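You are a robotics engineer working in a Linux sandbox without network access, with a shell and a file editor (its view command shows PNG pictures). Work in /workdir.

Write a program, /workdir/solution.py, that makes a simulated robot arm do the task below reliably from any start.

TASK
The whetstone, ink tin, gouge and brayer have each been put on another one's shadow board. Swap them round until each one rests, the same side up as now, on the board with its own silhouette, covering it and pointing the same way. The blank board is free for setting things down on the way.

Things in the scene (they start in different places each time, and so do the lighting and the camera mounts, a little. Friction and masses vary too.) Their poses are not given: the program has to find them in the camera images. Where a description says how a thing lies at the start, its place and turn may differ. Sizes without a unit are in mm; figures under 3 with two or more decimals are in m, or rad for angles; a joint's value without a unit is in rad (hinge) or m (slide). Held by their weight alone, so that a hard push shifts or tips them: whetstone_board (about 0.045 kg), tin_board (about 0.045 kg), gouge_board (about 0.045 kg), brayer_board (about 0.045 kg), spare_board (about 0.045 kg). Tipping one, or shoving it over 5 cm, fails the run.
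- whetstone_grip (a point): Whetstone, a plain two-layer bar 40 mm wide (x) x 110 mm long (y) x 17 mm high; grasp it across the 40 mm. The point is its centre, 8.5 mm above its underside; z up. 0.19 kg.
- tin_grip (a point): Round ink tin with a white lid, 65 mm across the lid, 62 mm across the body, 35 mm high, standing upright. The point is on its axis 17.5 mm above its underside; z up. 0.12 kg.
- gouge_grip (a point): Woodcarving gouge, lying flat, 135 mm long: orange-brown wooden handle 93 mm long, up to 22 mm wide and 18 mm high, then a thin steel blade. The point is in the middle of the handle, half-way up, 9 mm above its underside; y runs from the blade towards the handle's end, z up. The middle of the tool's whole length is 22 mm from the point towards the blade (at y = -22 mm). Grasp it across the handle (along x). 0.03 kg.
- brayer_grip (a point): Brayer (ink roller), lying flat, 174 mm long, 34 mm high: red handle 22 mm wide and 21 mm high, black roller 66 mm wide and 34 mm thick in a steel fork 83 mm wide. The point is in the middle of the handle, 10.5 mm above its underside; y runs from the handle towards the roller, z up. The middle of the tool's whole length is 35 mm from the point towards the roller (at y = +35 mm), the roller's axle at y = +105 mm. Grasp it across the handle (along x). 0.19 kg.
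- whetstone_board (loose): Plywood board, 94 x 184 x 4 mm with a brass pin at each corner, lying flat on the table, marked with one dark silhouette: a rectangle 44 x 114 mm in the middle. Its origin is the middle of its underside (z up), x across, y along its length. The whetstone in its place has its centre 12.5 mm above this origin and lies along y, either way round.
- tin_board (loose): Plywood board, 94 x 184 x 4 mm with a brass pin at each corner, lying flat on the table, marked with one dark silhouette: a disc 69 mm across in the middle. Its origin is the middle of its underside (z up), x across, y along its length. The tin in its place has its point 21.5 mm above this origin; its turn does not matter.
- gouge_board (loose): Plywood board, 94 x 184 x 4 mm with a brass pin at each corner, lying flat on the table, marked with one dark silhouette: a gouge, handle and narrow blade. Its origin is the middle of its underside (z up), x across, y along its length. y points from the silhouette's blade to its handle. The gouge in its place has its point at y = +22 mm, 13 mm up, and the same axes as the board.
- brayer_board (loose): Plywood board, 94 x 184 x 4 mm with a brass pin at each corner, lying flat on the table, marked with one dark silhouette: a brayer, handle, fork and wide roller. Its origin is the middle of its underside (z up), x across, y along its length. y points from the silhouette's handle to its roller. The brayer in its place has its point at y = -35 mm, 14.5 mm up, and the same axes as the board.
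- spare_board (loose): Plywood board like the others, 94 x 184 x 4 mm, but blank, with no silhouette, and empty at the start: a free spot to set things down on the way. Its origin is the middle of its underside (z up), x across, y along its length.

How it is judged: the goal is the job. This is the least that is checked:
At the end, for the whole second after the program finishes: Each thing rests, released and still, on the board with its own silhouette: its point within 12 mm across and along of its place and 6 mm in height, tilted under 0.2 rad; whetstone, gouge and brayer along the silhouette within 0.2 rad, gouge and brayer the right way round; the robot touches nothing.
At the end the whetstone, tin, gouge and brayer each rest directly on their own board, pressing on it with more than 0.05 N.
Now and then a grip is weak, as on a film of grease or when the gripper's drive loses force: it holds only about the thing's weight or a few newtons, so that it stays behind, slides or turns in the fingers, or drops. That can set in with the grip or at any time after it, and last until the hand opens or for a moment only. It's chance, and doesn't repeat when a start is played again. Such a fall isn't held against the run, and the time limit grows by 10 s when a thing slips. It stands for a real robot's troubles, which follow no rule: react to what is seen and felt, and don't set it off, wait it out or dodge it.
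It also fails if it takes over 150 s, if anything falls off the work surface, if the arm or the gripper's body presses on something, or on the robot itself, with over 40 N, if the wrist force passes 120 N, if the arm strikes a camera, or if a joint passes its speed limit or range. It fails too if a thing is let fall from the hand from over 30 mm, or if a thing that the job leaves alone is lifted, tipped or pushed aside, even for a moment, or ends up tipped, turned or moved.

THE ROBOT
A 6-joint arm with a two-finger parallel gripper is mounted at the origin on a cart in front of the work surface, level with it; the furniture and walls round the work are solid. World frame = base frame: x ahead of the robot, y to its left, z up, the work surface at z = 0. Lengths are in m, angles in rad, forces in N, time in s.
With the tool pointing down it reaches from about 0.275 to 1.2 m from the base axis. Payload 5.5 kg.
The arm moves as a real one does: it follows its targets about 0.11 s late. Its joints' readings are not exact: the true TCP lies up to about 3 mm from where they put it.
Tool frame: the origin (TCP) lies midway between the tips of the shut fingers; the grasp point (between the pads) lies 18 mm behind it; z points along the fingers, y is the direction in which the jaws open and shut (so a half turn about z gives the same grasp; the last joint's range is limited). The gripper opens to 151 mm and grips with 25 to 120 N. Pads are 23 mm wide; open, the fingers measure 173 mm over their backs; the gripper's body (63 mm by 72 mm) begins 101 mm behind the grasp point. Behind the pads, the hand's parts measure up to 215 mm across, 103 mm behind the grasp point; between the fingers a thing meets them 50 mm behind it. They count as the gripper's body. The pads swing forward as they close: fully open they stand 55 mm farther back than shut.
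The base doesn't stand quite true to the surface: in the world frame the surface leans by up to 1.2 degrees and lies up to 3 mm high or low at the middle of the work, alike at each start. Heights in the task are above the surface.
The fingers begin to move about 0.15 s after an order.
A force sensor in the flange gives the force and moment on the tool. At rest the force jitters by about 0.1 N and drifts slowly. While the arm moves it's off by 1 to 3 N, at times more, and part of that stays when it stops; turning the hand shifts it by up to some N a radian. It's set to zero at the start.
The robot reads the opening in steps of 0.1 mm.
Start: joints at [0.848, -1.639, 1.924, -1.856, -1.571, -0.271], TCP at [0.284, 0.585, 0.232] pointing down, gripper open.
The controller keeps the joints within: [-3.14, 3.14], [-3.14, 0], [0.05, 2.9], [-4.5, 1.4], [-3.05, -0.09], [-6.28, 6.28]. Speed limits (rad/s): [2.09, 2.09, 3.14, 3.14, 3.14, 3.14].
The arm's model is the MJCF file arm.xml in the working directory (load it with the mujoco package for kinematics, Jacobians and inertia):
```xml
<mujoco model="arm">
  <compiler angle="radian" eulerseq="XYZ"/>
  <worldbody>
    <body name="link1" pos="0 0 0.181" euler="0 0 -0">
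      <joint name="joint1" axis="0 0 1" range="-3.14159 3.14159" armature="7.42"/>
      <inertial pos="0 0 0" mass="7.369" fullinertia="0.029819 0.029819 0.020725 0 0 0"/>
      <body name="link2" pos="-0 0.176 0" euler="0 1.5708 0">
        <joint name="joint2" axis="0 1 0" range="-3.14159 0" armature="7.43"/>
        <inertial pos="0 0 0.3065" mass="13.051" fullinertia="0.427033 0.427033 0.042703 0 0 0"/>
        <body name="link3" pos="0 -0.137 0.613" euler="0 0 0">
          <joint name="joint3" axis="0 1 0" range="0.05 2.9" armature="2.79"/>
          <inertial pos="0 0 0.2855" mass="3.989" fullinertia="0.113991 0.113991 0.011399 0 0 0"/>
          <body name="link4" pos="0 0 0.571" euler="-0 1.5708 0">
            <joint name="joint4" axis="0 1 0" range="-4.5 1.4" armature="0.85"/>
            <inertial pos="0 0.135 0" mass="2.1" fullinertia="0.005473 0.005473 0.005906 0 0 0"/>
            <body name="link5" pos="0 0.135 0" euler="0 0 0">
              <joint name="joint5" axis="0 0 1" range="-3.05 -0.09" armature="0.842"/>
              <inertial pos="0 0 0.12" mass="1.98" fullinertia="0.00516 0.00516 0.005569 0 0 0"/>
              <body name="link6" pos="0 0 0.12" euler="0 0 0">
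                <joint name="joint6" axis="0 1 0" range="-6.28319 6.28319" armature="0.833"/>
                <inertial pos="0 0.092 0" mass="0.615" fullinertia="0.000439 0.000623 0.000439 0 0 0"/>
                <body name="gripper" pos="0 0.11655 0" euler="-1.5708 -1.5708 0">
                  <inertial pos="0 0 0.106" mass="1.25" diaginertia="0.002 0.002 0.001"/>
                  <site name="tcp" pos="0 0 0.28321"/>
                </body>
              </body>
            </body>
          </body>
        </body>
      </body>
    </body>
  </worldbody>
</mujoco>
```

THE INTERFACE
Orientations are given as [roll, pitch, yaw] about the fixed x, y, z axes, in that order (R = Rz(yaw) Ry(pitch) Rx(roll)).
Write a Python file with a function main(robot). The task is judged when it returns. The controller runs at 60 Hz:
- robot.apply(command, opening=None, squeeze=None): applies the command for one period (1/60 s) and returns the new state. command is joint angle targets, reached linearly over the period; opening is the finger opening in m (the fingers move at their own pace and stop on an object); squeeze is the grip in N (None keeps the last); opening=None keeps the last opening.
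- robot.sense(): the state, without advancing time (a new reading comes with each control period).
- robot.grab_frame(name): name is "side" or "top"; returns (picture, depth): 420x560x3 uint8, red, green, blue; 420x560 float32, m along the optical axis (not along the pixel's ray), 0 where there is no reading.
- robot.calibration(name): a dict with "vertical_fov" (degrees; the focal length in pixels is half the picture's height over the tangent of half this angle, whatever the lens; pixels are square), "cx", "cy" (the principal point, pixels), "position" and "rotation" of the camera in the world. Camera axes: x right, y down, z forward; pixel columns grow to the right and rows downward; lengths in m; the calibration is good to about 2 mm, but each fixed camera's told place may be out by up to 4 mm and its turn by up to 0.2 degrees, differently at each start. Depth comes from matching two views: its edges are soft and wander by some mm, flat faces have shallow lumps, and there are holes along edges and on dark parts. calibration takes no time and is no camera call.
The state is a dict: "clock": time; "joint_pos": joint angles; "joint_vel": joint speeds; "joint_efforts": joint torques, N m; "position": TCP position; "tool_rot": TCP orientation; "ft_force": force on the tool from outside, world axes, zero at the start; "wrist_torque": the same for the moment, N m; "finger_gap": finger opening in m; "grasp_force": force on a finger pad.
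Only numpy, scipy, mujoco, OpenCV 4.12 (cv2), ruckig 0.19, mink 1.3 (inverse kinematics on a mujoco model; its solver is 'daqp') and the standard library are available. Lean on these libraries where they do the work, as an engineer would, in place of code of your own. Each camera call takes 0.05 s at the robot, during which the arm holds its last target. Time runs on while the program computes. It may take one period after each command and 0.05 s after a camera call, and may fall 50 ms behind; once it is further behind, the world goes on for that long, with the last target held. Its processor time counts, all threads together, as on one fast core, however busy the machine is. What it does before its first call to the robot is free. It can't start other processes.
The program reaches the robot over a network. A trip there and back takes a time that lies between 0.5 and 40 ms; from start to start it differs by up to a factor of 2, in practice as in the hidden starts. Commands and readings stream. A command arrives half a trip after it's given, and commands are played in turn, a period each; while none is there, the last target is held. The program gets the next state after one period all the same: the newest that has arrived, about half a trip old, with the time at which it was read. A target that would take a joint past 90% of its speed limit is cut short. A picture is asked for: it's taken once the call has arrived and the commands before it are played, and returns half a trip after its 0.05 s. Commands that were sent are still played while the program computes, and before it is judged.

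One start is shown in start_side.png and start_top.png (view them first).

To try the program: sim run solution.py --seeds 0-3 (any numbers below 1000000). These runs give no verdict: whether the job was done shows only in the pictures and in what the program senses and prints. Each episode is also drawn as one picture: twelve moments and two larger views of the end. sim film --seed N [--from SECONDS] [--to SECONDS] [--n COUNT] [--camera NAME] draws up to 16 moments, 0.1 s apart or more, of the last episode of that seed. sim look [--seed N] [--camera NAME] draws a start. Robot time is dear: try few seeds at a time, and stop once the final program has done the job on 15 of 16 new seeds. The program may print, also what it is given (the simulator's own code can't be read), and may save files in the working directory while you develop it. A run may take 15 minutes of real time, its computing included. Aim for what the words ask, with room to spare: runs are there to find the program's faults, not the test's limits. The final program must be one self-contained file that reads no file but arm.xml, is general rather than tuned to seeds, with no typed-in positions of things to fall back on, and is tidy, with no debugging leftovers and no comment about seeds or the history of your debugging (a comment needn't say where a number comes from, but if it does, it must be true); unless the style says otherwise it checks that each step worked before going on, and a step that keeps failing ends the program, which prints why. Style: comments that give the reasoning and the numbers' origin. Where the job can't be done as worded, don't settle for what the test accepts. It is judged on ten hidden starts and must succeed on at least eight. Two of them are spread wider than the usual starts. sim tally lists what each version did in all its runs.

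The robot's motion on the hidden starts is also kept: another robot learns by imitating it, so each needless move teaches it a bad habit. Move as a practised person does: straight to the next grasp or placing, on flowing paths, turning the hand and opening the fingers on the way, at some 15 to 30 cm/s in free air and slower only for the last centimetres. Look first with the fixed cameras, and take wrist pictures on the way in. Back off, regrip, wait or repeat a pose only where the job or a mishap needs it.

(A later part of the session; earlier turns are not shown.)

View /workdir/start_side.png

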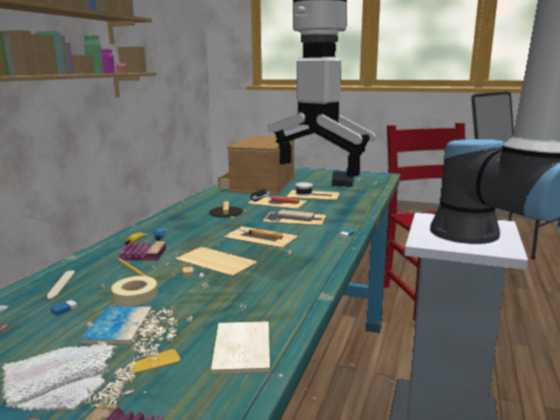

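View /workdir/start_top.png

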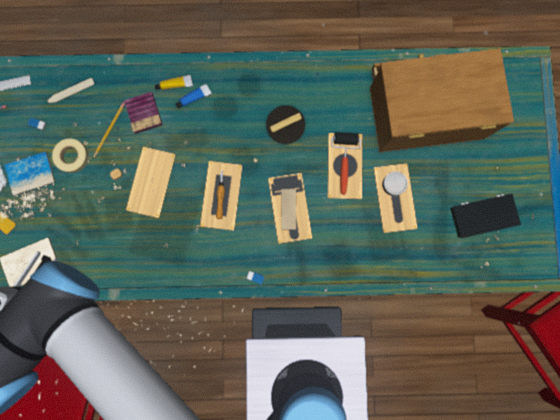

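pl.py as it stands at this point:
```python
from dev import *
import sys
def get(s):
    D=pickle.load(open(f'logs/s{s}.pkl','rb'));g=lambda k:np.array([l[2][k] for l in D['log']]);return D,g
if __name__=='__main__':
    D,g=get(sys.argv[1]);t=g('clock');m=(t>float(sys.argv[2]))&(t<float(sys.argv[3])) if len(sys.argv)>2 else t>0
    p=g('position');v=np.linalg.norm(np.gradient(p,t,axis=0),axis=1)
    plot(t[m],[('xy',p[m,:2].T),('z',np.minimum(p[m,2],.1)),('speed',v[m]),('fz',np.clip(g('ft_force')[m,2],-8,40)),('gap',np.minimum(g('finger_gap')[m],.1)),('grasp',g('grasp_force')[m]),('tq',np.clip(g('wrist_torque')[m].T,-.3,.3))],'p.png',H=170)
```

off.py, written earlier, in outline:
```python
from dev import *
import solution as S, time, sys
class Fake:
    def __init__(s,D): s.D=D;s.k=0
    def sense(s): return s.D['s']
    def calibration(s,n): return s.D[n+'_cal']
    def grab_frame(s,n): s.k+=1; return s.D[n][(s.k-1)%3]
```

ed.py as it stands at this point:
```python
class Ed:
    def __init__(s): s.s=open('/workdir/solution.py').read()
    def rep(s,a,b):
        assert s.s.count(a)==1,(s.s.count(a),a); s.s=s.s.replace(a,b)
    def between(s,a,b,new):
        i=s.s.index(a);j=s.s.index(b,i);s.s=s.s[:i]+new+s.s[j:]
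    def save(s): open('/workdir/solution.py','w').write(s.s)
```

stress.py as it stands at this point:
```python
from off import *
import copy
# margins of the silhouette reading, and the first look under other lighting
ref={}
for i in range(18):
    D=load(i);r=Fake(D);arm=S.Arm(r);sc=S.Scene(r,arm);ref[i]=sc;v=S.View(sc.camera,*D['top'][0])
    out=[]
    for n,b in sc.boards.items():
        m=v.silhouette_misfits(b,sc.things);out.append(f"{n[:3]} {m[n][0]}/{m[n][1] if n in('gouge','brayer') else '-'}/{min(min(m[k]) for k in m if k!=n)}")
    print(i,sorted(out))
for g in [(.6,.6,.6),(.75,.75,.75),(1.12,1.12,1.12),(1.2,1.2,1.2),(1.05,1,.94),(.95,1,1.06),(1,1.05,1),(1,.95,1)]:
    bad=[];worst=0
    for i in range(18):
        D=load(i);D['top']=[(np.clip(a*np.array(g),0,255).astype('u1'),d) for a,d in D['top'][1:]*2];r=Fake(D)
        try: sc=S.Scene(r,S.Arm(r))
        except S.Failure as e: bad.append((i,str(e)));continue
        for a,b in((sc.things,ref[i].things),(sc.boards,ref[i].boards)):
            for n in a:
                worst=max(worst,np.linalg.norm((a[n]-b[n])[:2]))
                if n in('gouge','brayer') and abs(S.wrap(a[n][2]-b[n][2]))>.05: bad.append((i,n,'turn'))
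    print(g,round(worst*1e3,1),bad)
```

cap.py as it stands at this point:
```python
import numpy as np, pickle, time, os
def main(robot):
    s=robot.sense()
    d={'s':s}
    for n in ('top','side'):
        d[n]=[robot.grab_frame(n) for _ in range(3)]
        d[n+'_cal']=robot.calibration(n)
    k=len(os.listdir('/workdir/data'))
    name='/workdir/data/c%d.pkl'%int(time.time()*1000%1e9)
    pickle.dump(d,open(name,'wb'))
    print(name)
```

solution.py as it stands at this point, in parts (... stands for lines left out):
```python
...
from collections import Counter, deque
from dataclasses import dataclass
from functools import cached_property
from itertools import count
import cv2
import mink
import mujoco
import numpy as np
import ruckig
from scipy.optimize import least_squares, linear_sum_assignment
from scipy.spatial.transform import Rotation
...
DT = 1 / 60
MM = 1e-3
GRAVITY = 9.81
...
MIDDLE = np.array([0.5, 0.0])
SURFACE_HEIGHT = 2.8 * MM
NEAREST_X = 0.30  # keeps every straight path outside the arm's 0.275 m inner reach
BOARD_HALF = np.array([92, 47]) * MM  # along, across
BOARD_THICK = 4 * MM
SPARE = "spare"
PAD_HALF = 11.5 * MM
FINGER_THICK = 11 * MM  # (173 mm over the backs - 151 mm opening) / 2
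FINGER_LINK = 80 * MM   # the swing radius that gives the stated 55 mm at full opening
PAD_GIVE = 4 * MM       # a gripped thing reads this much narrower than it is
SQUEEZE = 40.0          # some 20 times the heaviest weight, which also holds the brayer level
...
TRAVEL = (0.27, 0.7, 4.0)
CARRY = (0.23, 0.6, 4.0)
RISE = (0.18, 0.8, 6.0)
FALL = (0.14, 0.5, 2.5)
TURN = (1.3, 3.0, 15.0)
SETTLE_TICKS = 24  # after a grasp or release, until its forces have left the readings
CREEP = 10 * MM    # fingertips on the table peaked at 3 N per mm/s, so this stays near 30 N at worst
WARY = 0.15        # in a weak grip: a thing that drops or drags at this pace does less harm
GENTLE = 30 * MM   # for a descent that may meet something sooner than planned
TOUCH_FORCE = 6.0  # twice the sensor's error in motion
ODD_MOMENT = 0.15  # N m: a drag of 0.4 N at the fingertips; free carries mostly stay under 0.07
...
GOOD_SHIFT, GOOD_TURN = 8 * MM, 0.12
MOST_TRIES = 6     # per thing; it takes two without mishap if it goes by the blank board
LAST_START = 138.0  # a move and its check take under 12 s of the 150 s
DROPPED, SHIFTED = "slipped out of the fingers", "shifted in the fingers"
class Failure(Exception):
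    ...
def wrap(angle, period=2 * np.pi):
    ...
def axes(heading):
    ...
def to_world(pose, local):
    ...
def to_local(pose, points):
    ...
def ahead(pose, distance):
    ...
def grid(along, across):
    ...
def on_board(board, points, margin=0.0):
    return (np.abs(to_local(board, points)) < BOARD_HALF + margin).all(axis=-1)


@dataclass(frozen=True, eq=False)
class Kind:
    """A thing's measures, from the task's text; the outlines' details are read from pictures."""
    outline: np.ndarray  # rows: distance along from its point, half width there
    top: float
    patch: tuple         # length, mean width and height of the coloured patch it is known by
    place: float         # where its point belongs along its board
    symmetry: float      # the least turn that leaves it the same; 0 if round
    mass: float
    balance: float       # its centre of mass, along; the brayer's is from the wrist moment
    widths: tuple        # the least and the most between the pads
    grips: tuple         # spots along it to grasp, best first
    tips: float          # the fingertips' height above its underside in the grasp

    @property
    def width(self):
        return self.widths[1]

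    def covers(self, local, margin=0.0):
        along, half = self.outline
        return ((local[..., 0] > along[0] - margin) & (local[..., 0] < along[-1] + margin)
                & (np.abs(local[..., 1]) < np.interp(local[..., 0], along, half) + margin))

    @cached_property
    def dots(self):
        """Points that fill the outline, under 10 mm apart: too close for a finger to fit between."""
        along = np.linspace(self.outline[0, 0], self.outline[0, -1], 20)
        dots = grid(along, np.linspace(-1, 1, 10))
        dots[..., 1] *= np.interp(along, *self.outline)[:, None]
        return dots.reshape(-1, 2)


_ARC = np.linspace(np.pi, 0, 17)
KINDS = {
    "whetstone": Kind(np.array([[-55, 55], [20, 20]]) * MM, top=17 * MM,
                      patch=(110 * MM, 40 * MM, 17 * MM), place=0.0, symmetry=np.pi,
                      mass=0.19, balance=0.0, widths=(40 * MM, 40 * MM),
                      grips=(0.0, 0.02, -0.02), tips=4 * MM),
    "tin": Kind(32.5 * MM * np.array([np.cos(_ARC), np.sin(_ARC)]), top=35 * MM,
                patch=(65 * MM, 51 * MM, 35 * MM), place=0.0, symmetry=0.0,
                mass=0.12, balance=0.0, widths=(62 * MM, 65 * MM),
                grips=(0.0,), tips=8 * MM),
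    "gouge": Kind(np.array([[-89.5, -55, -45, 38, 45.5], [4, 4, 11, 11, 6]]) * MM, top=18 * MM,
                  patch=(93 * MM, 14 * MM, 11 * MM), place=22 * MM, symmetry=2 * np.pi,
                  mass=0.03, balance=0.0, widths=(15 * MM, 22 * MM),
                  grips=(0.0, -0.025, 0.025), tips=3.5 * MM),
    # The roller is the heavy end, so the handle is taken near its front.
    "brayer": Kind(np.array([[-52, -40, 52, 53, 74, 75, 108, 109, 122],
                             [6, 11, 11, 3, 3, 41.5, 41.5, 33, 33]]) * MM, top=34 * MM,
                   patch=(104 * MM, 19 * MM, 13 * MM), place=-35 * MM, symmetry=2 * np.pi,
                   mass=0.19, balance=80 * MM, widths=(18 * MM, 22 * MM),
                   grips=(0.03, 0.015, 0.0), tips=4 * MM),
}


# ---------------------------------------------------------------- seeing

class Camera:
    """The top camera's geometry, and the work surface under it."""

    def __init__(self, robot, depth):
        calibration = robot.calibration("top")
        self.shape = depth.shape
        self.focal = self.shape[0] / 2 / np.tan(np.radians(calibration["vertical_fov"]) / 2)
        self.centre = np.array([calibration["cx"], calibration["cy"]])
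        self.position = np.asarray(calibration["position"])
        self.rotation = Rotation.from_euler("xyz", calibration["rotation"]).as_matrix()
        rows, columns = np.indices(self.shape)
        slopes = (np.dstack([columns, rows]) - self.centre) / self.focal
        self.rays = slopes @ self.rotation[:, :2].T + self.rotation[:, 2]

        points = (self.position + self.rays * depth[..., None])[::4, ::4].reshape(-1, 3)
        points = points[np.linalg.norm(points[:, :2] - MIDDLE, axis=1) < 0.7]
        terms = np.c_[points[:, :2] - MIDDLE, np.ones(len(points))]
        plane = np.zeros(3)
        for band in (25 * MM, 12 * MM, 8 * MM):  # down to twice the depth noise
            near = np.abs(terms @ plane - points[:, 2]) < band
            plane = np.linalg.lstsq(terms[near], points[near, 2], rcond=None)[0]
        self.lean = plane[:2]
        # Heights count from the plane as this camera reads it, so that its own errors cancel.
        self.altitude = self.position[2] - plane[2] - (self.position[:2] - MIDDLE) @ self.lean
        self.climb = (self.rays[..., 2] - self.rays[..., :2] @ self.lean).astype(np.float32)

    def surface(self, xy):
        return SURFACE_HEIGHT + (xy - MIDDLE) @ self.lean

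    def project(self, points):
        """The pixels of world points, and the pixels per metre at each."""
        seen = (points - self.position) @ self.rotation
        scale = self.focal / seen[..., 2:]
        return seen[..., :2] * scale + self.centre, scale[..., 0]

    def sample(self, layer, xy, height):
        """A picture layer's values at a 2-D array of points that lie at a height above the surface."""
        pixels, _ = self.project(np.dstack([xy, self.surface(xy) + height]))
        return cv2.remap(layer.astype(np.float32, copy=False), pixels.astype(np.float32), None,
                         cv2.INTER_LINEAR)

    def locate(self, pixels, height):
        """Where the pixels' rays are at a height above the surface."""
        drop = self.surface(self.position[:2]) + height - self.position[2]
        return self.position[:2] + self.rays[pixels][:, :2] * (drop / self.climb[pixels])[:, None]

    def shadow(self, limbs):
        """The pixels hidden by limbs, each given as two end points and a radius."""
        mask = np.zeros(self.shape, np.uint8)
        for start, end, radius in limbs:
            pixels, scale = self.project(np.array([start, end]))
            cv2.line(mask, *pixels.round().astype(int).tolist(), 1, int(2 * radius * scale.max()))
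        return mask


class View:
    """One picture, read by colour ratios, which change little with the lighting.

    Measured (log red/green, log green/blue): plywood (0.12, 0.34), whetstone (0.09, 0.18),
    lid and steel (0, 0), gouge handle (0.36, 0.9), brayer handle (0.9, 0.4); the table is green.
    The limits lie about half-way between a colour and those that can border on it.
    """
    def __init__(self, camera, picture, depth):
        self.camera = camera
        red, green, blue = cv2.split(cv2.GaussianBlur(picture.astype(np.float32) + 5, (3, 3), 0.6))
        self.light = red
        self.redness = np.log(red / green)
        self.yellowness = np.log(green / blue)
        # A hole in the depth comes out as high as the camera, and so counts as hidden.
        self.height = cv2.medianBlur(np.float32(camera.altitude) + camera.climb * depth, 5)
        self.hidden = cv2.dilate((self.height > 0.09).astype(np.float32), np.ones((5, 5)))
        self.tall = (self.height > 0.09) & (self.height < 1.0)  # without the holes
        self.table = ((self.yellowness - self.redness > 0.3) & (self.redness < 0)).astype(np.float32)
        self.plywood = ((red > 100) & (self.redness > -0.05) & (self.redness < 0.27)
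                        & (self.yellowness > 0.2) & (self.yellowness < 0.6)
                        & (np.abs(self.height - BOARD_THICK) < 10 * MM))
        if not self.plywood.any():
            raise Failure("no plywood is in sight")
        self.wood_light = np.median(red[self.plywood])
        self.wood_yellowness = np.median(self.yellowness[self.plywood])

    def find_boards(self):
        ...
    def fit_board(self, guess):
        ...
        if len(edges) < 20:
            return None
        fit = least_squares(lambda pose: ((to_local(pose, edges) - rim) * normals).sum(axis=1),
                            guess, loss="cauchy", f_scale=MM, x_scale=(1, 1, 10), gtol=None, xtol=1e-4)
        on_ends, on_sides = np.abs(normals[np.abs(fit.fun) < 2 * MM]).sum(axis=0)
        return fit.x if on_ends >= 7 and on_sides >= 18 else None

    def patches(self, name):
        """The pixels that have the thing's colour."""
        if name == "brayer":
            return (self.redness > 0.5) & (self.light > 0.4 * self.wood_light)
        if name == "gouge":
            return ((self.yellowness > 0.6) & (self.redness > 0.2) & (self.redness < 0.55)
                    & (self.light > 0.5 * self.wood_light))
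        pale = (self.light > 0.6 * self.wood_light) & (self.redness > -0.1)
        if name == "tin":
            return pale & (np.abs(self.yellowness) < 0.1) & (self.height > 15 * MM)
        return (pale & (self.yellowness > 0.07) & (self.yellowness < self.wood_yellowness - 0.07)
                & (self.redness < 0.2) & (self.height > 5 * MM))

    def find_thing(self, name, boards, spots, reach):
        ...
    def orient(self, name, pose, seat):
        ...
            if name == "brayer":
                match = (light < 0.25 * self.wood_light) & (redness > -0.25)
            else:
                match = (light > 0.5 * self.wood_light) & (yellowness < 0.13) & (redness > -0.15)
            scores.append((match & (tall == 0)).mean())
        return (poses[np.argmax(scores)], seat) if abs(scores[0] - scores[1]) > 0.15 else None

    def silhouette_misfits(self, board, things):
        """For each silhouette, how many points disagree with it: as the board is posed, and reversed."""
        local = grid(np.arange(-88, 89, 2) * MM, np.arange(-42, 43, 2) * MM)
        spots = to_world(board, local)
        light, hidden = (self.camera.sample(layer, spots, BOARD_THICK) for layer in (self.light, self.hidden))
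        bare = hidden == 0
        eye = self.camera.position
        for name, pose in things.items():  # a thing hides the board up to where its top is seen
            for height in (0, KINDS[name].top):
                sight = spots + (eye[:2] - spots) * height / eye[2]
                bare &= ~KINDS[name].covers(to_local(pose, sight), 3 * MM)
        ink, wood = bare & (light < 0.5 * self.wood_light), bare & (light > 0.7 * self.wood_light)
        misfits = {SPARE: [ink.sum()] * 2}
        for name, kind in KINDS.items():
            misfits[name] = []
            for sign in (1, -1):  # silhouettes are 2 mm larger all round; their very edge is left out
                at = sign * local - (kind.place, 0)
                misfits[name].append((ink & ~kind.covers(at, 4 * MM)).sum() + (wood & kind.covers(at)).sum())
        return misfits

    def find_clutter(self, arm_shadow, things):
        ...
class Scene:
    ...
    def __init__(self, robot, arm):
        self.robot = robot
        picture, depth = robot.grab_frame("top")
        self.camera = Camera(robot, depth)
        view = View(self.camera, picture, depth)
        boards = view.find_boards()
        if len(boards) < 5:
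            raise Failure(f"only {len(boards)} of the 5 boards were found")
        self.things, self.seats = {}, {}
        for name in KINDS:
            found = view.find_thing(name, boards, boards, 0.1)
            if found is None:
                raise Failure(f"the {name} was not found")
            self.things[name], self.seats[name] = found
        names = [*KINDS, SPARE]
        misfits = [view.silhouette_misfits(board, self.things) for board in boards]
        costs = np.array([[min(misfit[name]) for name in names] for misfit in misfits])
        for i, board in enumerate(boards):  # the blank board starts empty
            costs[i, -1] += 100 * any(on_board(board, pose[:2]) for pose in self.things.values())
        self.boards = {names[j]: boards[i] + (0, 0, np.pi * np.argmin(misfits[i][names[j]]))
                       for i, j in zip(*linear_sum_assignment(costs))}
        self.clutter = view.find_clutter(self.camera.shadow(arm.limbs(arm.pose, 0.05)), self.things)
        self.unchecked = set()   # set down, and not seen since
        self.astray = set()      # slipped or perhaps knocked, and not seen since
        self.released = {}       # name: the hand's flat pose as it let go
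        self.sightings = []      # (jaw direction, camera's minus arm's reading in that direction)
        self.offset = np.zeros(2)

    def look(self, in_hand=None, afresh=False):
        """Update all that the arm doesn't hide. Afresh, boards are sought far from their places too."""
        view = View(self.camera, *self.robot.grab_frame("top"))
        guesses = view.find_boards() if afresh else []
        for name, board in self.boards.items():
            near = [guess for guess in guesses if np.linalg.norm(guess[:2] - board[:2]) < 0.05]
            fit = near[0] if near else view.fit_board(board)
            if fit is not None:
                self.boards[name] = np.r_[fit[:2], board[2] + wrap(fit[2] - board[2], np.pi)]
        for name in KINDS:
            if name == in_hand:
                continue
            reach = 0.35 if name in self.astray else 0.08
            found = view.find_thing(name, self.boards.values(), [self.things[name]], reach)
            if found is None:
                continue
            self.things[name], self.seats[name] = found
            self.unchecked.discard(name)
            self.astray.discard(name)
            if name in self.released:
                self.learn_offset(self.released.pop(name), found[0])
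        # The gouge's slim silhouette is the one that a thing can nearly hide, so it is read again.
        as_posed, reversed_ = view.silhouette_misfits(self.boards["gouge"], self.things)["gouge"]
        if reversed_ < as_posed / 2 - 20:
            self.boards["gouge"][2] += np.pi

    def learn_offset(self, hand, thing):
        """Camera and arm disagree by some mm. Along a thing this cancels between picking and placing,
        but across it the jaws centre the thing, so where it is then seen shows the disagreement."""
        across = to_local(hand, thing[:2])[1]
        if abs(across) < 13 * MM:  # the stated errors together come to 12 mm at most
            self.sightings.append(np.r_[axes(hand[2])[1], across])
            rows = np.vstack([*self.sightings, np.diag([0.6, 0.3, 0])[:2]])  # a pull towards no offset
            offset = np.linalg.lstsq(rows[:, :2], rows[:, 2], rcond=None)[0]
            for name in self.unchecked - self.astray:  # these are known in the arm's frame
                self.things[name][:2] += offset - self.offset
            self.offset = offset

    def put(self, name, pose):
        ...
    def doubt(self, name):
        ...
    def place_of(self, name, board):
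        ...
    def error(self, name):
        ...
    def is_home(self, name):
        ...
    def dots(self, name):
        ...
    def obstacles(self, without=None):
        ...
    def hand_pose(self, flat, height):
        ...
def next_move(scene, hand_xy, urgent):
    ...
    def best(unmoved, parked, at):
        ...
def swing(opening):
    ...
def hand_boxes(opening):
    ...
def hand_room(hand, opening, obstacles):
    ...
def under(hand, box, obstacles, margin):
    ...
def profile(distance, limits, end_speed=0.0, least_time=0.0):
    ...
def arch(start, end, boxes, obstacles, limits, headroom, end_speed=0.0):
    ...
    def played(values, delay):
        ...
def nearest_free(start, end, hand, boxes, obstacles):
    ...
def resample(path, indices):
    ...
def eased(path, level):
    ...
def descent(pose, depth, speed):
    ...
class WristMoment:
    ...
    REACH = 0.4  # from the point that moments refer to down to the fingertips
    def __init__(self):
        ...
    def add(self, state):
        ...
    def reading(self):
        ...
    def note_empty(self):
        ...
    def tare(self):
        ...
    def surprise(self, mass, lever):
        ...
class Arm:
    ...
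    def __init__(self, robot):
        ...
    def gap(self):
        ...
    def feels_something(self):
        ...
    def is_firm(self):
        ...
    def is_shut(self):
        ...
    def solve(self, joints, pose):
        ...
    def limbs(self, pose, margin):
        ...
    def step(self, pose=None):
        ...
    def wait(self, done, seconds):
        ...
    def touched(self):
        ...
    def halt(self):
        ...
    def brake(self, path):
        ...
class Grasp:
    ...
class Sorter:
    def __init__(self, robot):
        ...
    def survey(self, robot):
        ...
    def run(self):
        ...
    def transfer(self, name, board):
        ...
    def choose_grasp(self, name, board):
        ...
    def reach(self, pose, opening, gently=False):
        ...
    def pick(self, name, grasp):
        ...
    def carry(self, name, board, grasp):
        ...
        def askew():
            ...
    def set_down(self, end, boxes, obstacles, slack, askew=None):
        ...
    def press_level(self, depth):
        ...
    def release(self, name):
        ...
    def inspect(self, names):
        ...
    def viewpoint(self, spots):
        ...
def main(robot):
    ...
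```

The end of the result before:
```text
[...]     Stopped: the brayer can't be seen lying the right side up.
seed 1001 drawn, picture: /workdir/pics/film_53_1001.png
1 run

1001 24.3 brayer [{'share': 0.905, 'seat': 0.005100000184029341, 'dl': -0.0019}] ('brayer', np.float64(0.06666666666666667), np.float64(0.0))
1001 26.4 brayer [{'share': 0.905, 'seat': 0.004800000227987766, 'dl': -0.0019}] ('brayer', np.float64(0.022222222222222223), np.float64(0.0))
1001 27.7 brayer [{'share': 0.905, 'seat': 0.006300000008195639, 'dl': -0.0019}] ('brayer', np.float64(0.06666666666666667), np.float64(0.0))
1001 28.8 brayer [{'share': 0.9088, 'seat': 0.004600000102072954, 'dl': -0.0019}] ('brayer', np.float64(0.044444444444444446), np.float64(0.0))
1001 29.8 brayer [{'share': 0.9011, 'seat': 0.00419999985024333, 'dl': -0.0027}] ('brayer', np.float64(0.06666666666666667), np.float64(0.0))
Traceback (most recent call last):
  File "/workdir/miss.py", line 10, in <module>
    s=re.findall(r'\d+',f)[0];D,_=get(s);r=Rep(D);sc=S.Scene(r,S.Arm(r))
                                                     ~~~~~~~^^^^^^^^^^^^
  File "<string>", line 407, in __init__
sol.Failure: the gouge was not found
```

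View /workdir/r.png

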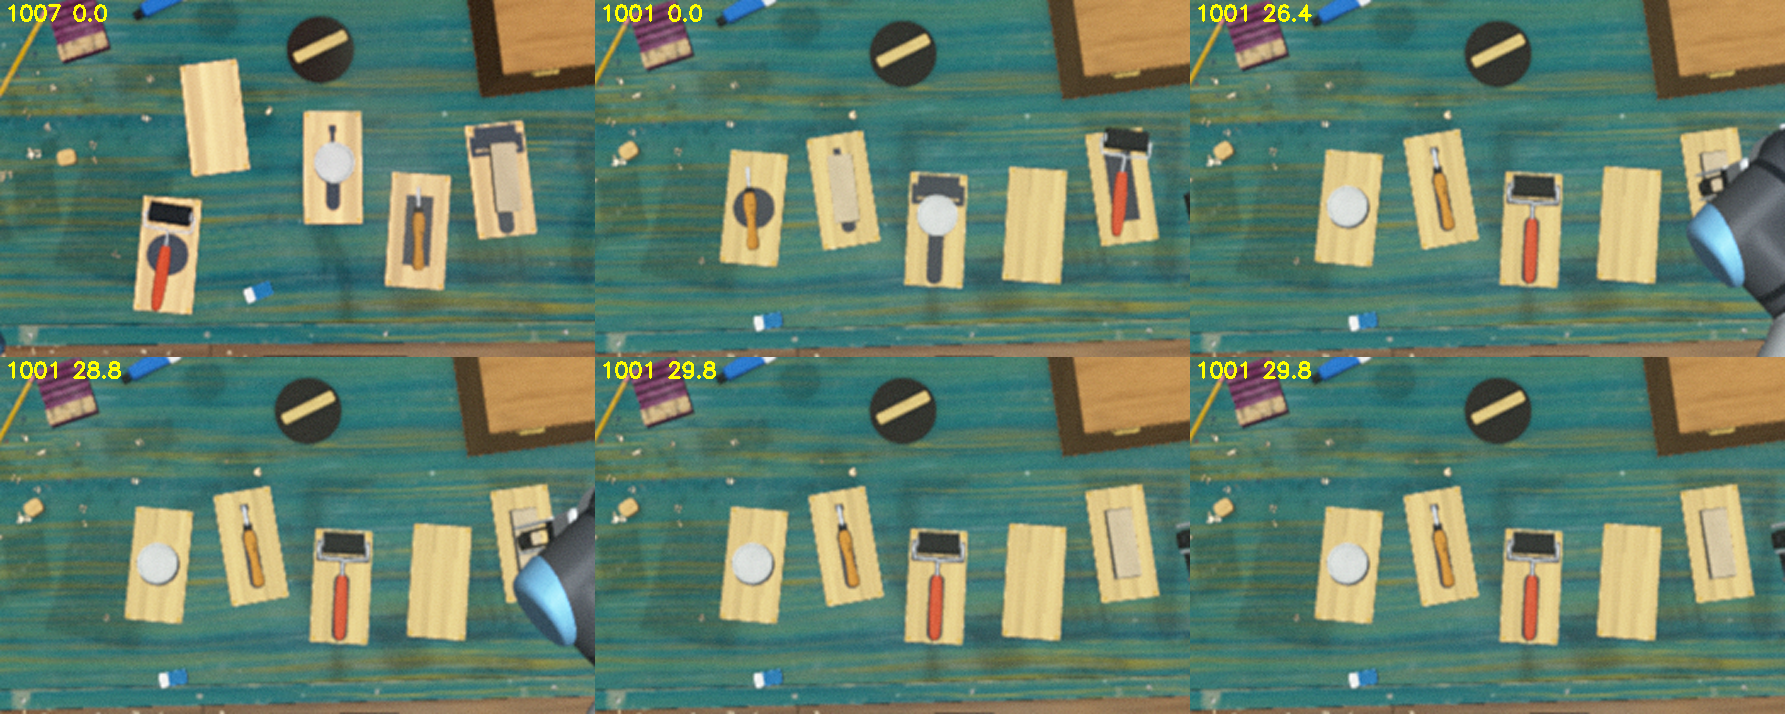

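```bash
cd /workdir; cat > cap.py <<'E'
import pickle, time
def main(robot):
    d={'s':robot.sense(),'top':[robot.grab_frame('top')]*3,'top_cal':robot.calibration('top')}
    name='/workdir/data/c%d.pkl'%(time.time_ns()%10**12)
    pickle.dump(d,open(name,'wb')); print(name)
E
sim run cap.py --seeds 18-89 > cap.log; python - <<'E'
import re,os,pickle
from pl import *
t=open('cap.log').read()
for s,n in re.findall(r'seed (\d+):.*?(/workdir/data/c\d+.pkl)',t,re.S): os.rename(n,f'/workdir/data/s{s}.pkl')
for k,s in((90,1001),(91,1007)):
    D,_=get(s);pickle.dump(dict(s=load(0)['s'],top=[D['frames'][0][1]]*3,top_cal=D['top_cal']),open(f'data/s{k}.pkl','wb'))
from off import *
ims=[]
for i in range(18,92):
    D=load(i);r=Fake(D);im=D['top'][0][0][100:290,100:460,::-1].copy();cv2.putText(im,str(i),(3,15),0,.5,(0,255,255));ims.append(im)
    try: S.Scene(r,S.Arm(r))
    except S.Failure as e: print(i,e)
ims+=[ims[0]*0]*6
for k in range(2): cv2.imwrite(f'm{k}.png',np.vstack([np.hstack(ims[40*k+5*r:40*k+5*r+5]) for r in range(8)]))
E
```

View /workdir/m0.png

View /workdir/m1.png

```text
71 the gouge was not found
91 the gouge was not found
```

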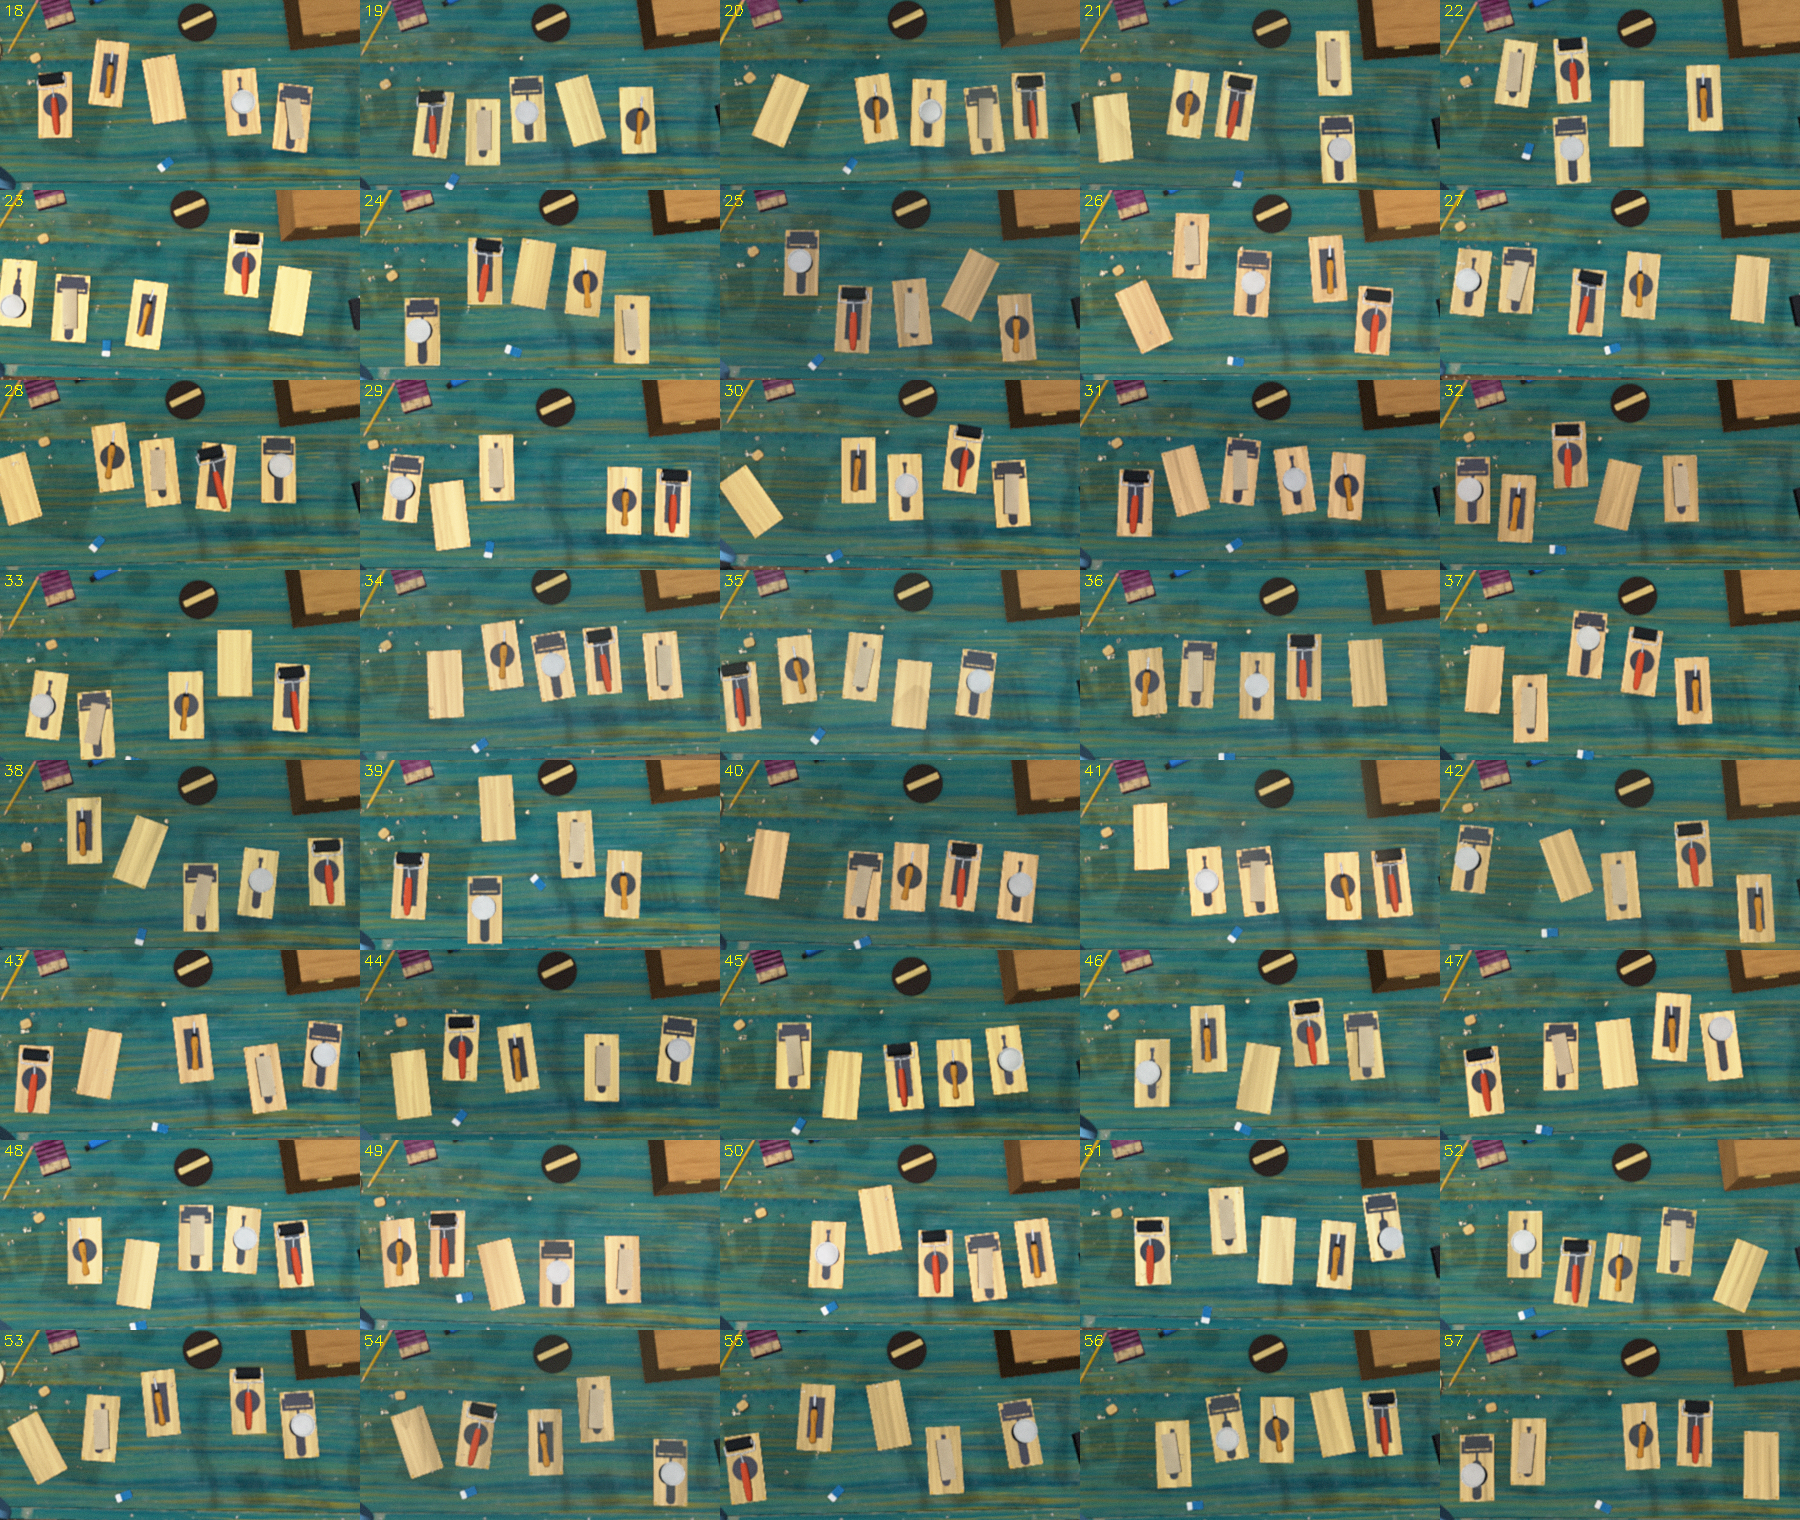

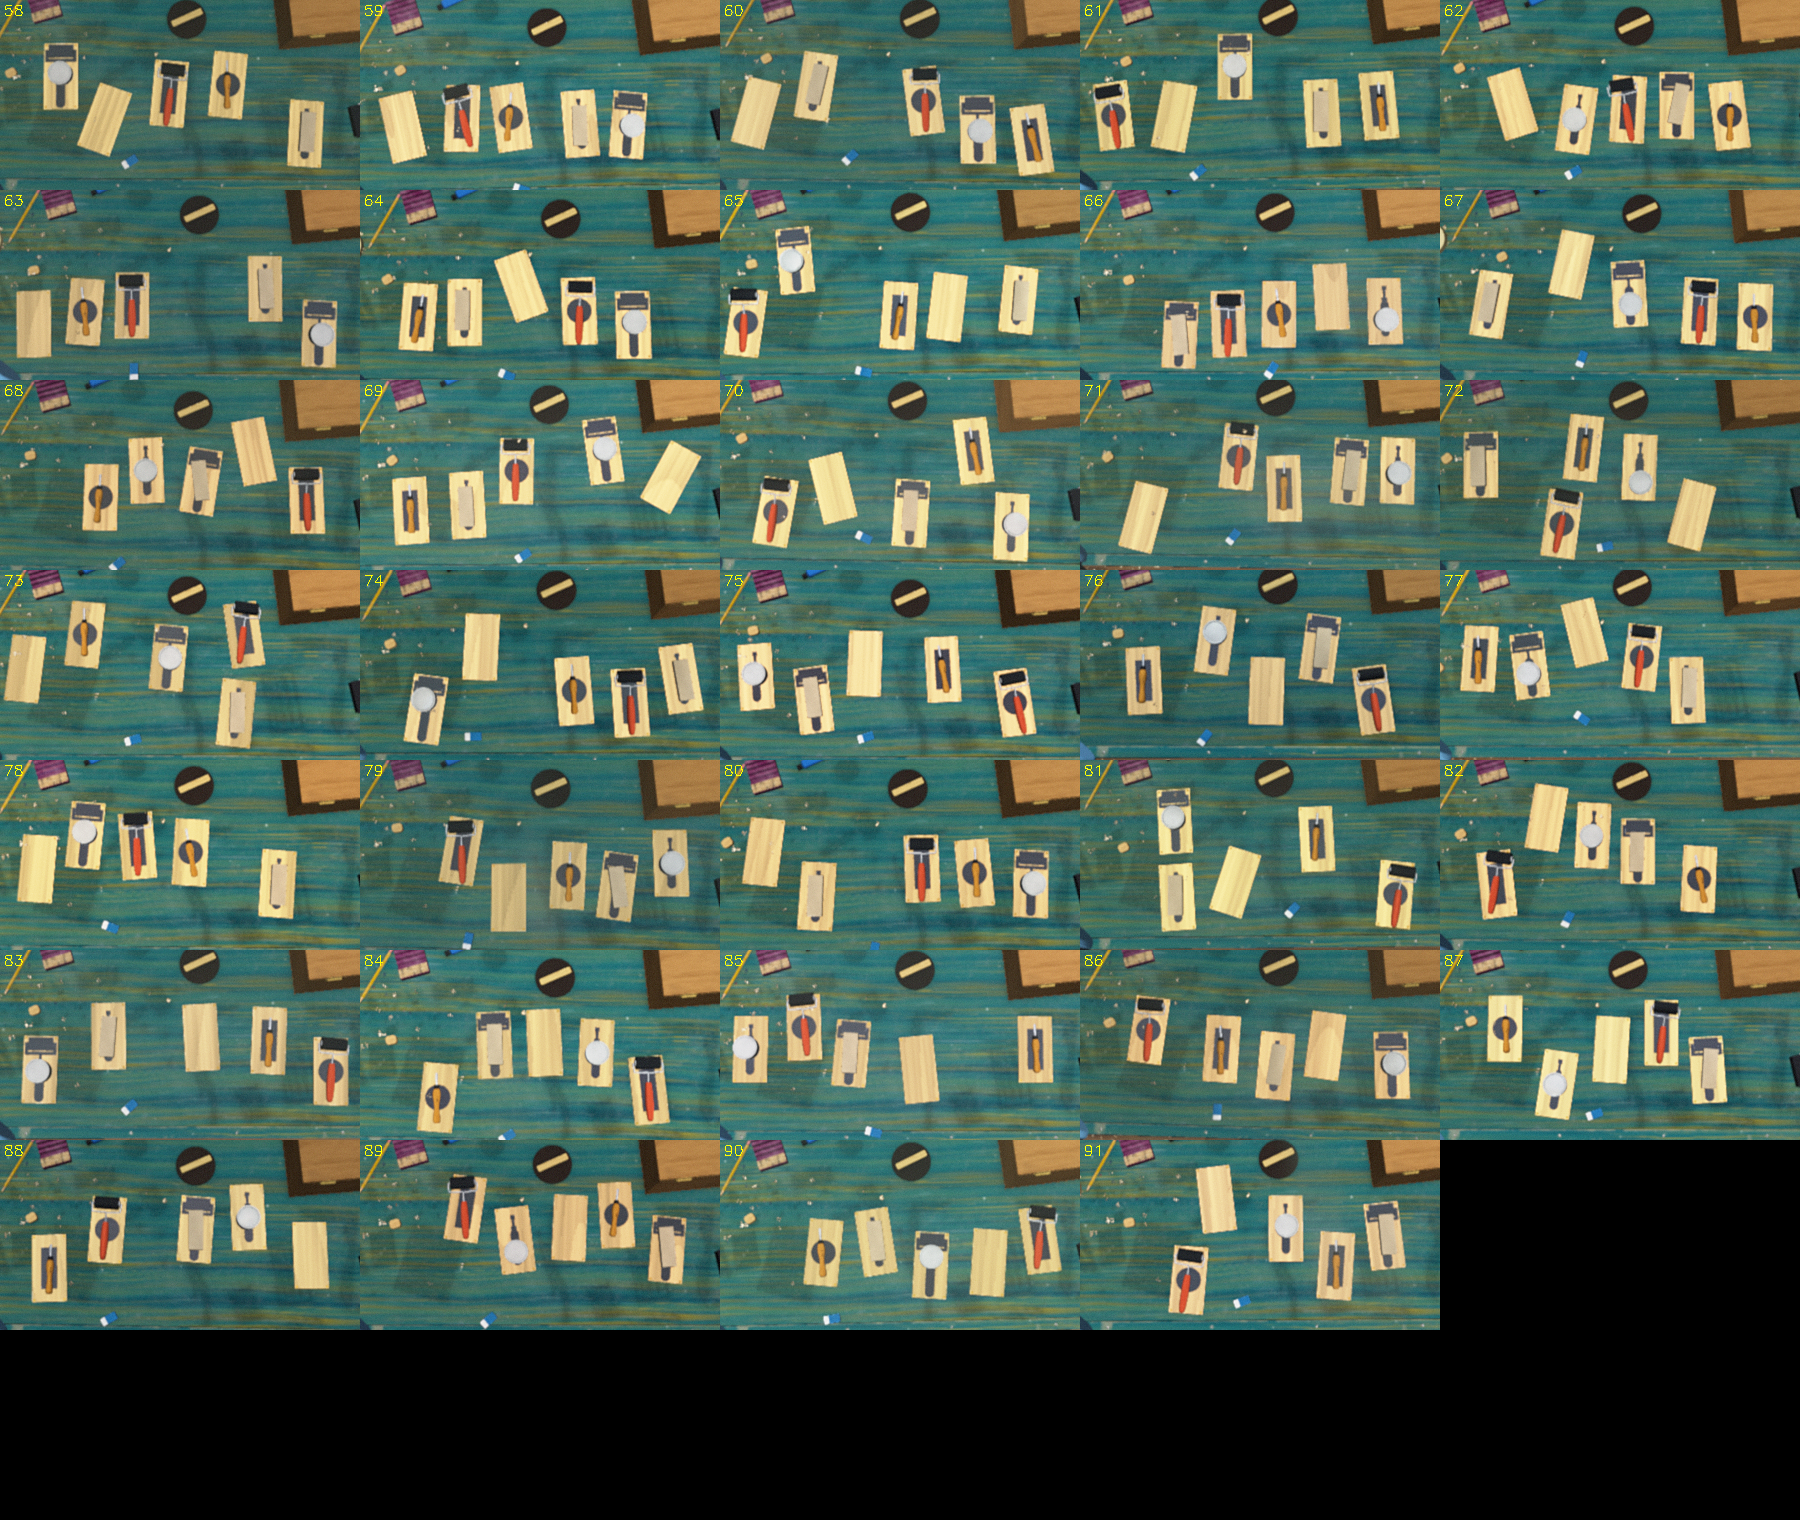

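```bash
cd /workdir; python - <<'E'
from ed import Ed
e=Ed();rep=e.rep
e.between("    def patches(","    def silhouette_misfits",'''    def colour_masks(self, name):
        """The pixels that have the thing's colour: first in plain light, then washed out by glare."""
        redness, yellowness, wood = self.redness, self.yellowness, self.wood_yellowness
        lit = (self.light > 0.5 * self.wood_light) & (self.height < 0.09) & (redness > -0.1)
        if name == "brayer":
            return (lit & (redness > yellowness) & (redness > least) for least in (0.5, 0.38, 0.28))
        if name == "gouge":
            orange = lit & (yellowness > redness) & (redness > 0.14)
            return (orange & (yellowness > wood + more) for more in (0.25, 0.14, 0.05))
        pale = lit & (self.light > 0.6 * self.wood_light) & (redness < 0.2)
        if name == "tin":
            return (pale & (np.abs(yellowness) < 0.1) & (self.height > least * MM) for least in (15, 25))
        return (pale & (yellowness > 0.06) & (yellowness < wood - less) & (self.height > least * MM)
                for less, least in ((0.07, 5), (0.11, 5), (0.03, 10)))

    def patches(self, name, mask):
        """Each unhidden patch of about the thing's size, as (misfit, pose, height of its underside)."""
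        length, width, level = KINDS[name].patch
        mask = cv2.morphologyEx(mask.astype(np.uint8), cv2.MORPH_OPEN, np.ones((3, 3)))
        _, labels, stats, _ = cv2.connectedComponentsWithStats(mask)
        pixel = (self.camera.altitude - level) / self.camera.focal
        share = stats[:, cv2.CC_STAT_AREA] * pixel ** 2 / (length * width)
        for label in np.flatnonzero(np.abs(share - 1) < 0.4):
            pixels = np.nonzero(labels == label)
            # Depth is good to some 4 mm: enough to rule out flat look-alikes, such as a picture,
            # and to tell if the thing lies on another one.
            seat = np.percentile(self.height[pixels], 60) - level
            if seat < -7 * MM or self.hidden[pixels].any():
                continue
            if seat < BOARD_THICK + 10 * MM:
                seat = BOARD_THICK
            points = self.camera.locate(pixels, level + seat)
            x, y = np.linalg.eigh(np.cov(points.T))[1][:, 1]
            pose = np.r_[points.mean(axis=0), np.arctan2(y, x)]
            back, front = np.percentile(to_local(pose, points)[:, 0], [1, 99])
            misfit = max(abs(front - back + 1.5 * pixel - length) / (12 * MM), abs(share[label] - 1) / 0.4)
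            yield misfit, ahead(pose, (back + front) / 2), seat

    def find_thing(self, name, spots, reach, heading=None):
        """The thing's pose and the height of its underside; None unless its patch shows whole,
        within reach of one of the spots. A rough heading, if known, settles which way it points."""
        least, best = 1.0, None
        for mask in self.colour_masks(name):
            for misfit, pose, seat in self.patches(name, mask):
                if misfit < least and any(np.linalg.norm(pose[:2] - spot[:2]) < reach for spot in spots):
                    least, best = misfit, (pose, seat)
            if least < 0.4:
                break
        if best is None or KINDS[name].symmetry < 2 * np.pi:
            return best
        if heading is None:
            return self.orient(name, *best)
        pose, seat = best
        return np.r_[pose[:2], heading + wrap(pose[2] - heading, np.pi)], seat

    def orient(self, name, pose, seat):
        """Settle which way a handle points: the thick dark roller or the bright blade is at one end."""
        if name == "brayer":
            end = grid(np.linspace(95, 115, 5) * MM, np.linspace(-25, 25, 9) * MM)
            match = (self.light < 0.6 * self.wood_light) & (self.height > 20 * MM)
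        else:
            end = grid(np.linspace(-80, -58, 8) * MM, np.linspace(-4, 4, 5) * MM)
            match = (self.light > 0.6 * self.wood_light) & (self.yellowness < 0.13) & (self.redness > -0.15)
        match &= (self.height < 0.09) | (self.height > 1.0)  # not the arm; dark parts may be holes
        poses = [pose, pose + (0, 0, np.pi)]
        scores = [self.camera.sample(match, to_world(way, end), seat + KINDS[name].top / 2).mean()
                  for way in poses]
        return (poses[np.argmax(scores)], seat) if abs(scores[0] - scores[1]) > 0.15 else None

''')
rep("        self.tall = (self.height > 0.09) & (self.height < 1.0)  # without the holes\n","")
rep("self.yellowness - self.redness > 0.3)","self.yellowness - self.redness > 0.2)")
rep("ink, wood = bare & (light < 0.5 * self.wood_light), bare & (light > 0.7 * self.wood_light)","ink, wood = bare & (light < 0.6 * self.wood_light), bare & (light > 0.75 * self.wood_light)")
rep("view.find_thing(name, boards, boards, 0.1)","view.find_thing(name, boards, 0.1)")
rep('''            reach = 0.35 if name in self.astray else 0.08
            found = view.find_thing(name, self.boards.values(), [self.things[name]], reach)
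            if found is None:
                continue
            self.things[name], self.seats[name] = found
''','''            last = self.things[name]
            if name in self.astray:
                found = view.find_thing(name, [last], 0.35)
            else:
                found = view.find_thing(name, [last], 0.08, heading=last[2])
            if found is None:
                continue
            pose, seat = found
            if seat == BOARD_THICK and not any(on_board(board, pose[:2]) for board in self.boards.values()):
                seat = 0.0
            self.things[name], self.seats[name] = pose, seat
''')
rep("self.learn_offset(self.released.pop(name), found[0])","self.learn_offset(self.released.pop(name), pose)")
rep("# name: the hand's flat pose as it let go","# name: its pose in the arm's frame as the hand let go")
rep("def learn_offset(self, hand, thing):","def learn_offset(self, released, seen):")
rep("across = to_local(hand, thing[:2])[1]","across = to_local(released, seen[:2])[1]")
rep("axes(hand[2])[1], across","axes(released[2])[1], across")
rep("    The limits lie about half-way between a colour and those that can border on it.\n","    The first limits tried lie about half-way between a colour and those that can border on it.\n")
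e.save()
E
cat > stress.py <<'E'
from off import *
from multiprocessing import Pool
N=92
def scene(D):
    r=Fake(D);return S.Scene(r,S.Arm(r))
def one(i):
    out={};D=load(i)
    try: ref=scene(D)
    except S.Failure as e: return {'plain':(0,[(i,str(e))])}
    # every start seen has the handles towards the robot, and nothing on its own board
    bad=[(i,n,'dir') for d in(ref.things,ref.boards) for n,sg in(('gouge',-1),('brayer',1)) if np.cos(d[n][2])*sg<.8]+[(i,n,'own') for n in S.KINDS if S.on_board(ref.boards[n],ref.things[n][:2]) or ref.seats[n]!=.004]
    out['plain']=(0,bad);a0,d=D['top'][0];rng=np.random.default_rng(i);v,u=np.mgrid[:420,:560]
    var={f'gain{g}':a0*np.array(g) for g in[(.7,)*3,(1.12,)*3,(1.04,1,.95),(.96,1,1.05),(1,1.04,1),(1,.96,1)]}
    for n in S.KINDS:
        c=ref.camera.project(np.r_[ref.things[n][:2],0])[0]+rng.normal(0,12,2);w=np.exp(-((u-c[0])**2+(v-c[1])**2)/2/50**2)[...,None]
        var['veil '+n]=a0+(235-a0.astype(float))*.25*w; var['shade '+n]=a0*(1-.25*w)
    for k,a in var.items():
        D['top']=[(np.clip(a,0,255).astype('u1'),d)]*3;bad=[];worst=0
        try: sc=scene(D)
        except S.Failure as e: out[k]=(0,[(i,str(e))]);continue
        for a,b in((sc.things,ref.things),(sc.boards,ref.boards)):
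            for n in a:
                worst=max(worst,np.linalg.norm((a[n]-b[n])[:2]))
                if n in('gouge','brayer') and abs(S.wrap(a[n][2]-b[n][2]))>.05: bad.append((i,n,'turn'))
        out[k]=(worst,bad)
    return out
R=Pool(4).map(one,range(N))
for k in R[0]: print(k,round(1e3*max(r[k][0] for r in R if k in r),1),sum((r[k][1] for r in R if k in r),[]))
E
OMP_NUM_THREADS=1 OPENBLAS_NUM_THREADS=1 python stress.py
```

```text
plain 0.0 []
gain(0.7, 0.7, 0.7) 1.4 []
gain(1.12, 1.12, 1.12) 1.7 []
gain(1.04, 1, 0.95) 1.9 []
gain(0.96, 1, 1.05) 1.6 []
gain(1, 1.04, 1) 1.5 []
gain(1, 0.96, 1) 1.6 []
veil whetstone 3.7 [(15, 'only 4 of the 5 boards were found'), (17, 'only 4 of the 5 boards were found'), (20, 'only 4 of the 5 boards were found'), (36, 'only 4 of the 5 boards were found'), (54, 'only 4 of the 5 boards were found'), (58, 'only 4 of the 5 boards were found'), (60, 'only 4 of the 5 boards were found'), (63, 'only 4 of the 5 boards were found'), (70, 'only 4 of the 5 boards were found'), (71, 'only 4 of the 5 boards were found'), (72, 'only 4 of the 5 boards were found'), (73, 'only 4 of the 5 boards were found'), (84, 'only 4 of the 5 boards were found'), (85, 'only 4 of the 5 boards were found'), (89, 'only 4 of the 5 boards were found'), (90, 'only 4 of the 5 boards were found')]
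shade whetstone 2.2 [(63, 'only 4 of the 5 boards were found'), (71, 'only 4 of the 5 boards were found'), (72, 'only 4 of the 5 boards were found')]
veil tin 1.6 [(6, 'only 4 of the 5 boards were found'), (10, 'only 4 of the 5 boards were found'), (12, 'only 4 of the 5 boards were found'), (20, 'only 4 of the 5 boards were found'), (35, 'only 4 of the 5 boards were found'), (49, 'only 4 of the 5 boards were found'), (53, 'only 4 of the 5 boards were found'), (54, 'only 4 of the 5 boards were found'), (55, 'only 4 of the 5 boards were found'), (58, 'only 4 of the 5 boards were found'), (63, 'only 4 of the 5 boards were found'), (66, 'only 4 of the 5 boards were found'), (68, 'only 4 of the 5 boards were found'), (71, 'only 3 of the 5 boards were found'), (73, 'only 4 of the 5 boards were found'), (83, 'only 4 of the 5 boards were found'), (88, 'only 4 of the 5 boards were found'), (90, 'only 4 of the 5 boards were found')]
shade tin 1.7 [(10, 'only 4 of the 5 boards were found'), (53, 'only 4 of the 5 boards were found'), (54, 'only 4 of the 5 boards were found'), (55, 'only 4 of the 5 boards were found'), (58, 'only 4 of the 5 boards were found'), (63, 'only 4 of the 5 boards were found'), (71, 'only 4 of the 5 boards were found')]
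veil gouge 2.1 [(15, 'only 4 of the 5 boards were found'), (25, 'only 4 of the 5 boards were found'), (42, 'only 4 of the 5 boards were found'), (58, 'the gouge was not found'), (70, 'only 4 of the 5 boards were found'), (71, 'only 3 of the 5 boards were found'), (89, 'only 4 of the 5 boards were found'), (90, 'only 4 of the 5 boards were found')]
shade gouge 1.9 [(25, 'only 4 of the 5 boards were found'), (42, 'only 4 of the 5 boards were found')]
veil brayer 2.2 [(1, 'only 4 of the 5 boards were found'), (6, 'only 4 of the 5 boards were found'), (10, 'only 4 of the 5 boards were found'), (15, 'only 4 of the 5 boards were found'), (20, 'only 4 of the 5 boards were found'), (24, 'only 4 of the 5 boards were found'), (25, 'only 4 of the 5 boards were found'), (32, 'only 4 of the 5 boards were found'), (35, 'only 4 of the 5 boards were found'), (39, 'only 4 of the 5 boards were found'), (53, 'only 4 of the 5 boards were found'), (54, 'only 4 of the 5 boards were found'), (57, 'only 4 of the 5 boards were found'), (65, 'only 4 of the 5 boards were found'), (70, 'only 4 of the 5 boards were found'), (71, 'only 4 of the 5 boards were found'), (72, 'only 4 of the 5 boards were found'), (83, 'only 4 of the 5 boards were found'), (84, 'only 4 of the 5 boards were found'), (85, 'only 4 of the 5 boards were found'), (88, 'only 4 of the 5 boards were found'), (90, 'only 4 of the 5 boards were found')]
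shade brayer 2.1 [(25, 'only 4 of the 5 boards were found'), (39, 'only 4 of the 5 boards were found'), (53, 'only 4 of the 5 boards were found'), (65, 'only 4 of the 5 boards were found'), (84, 'only 4 of the 5 boards were found'), (85, 'only 4 of the 5 boards were found'), (88, 'only 4 of the 5 boards were found'), (90, 'only 4 of the 5 boards were found')]
```

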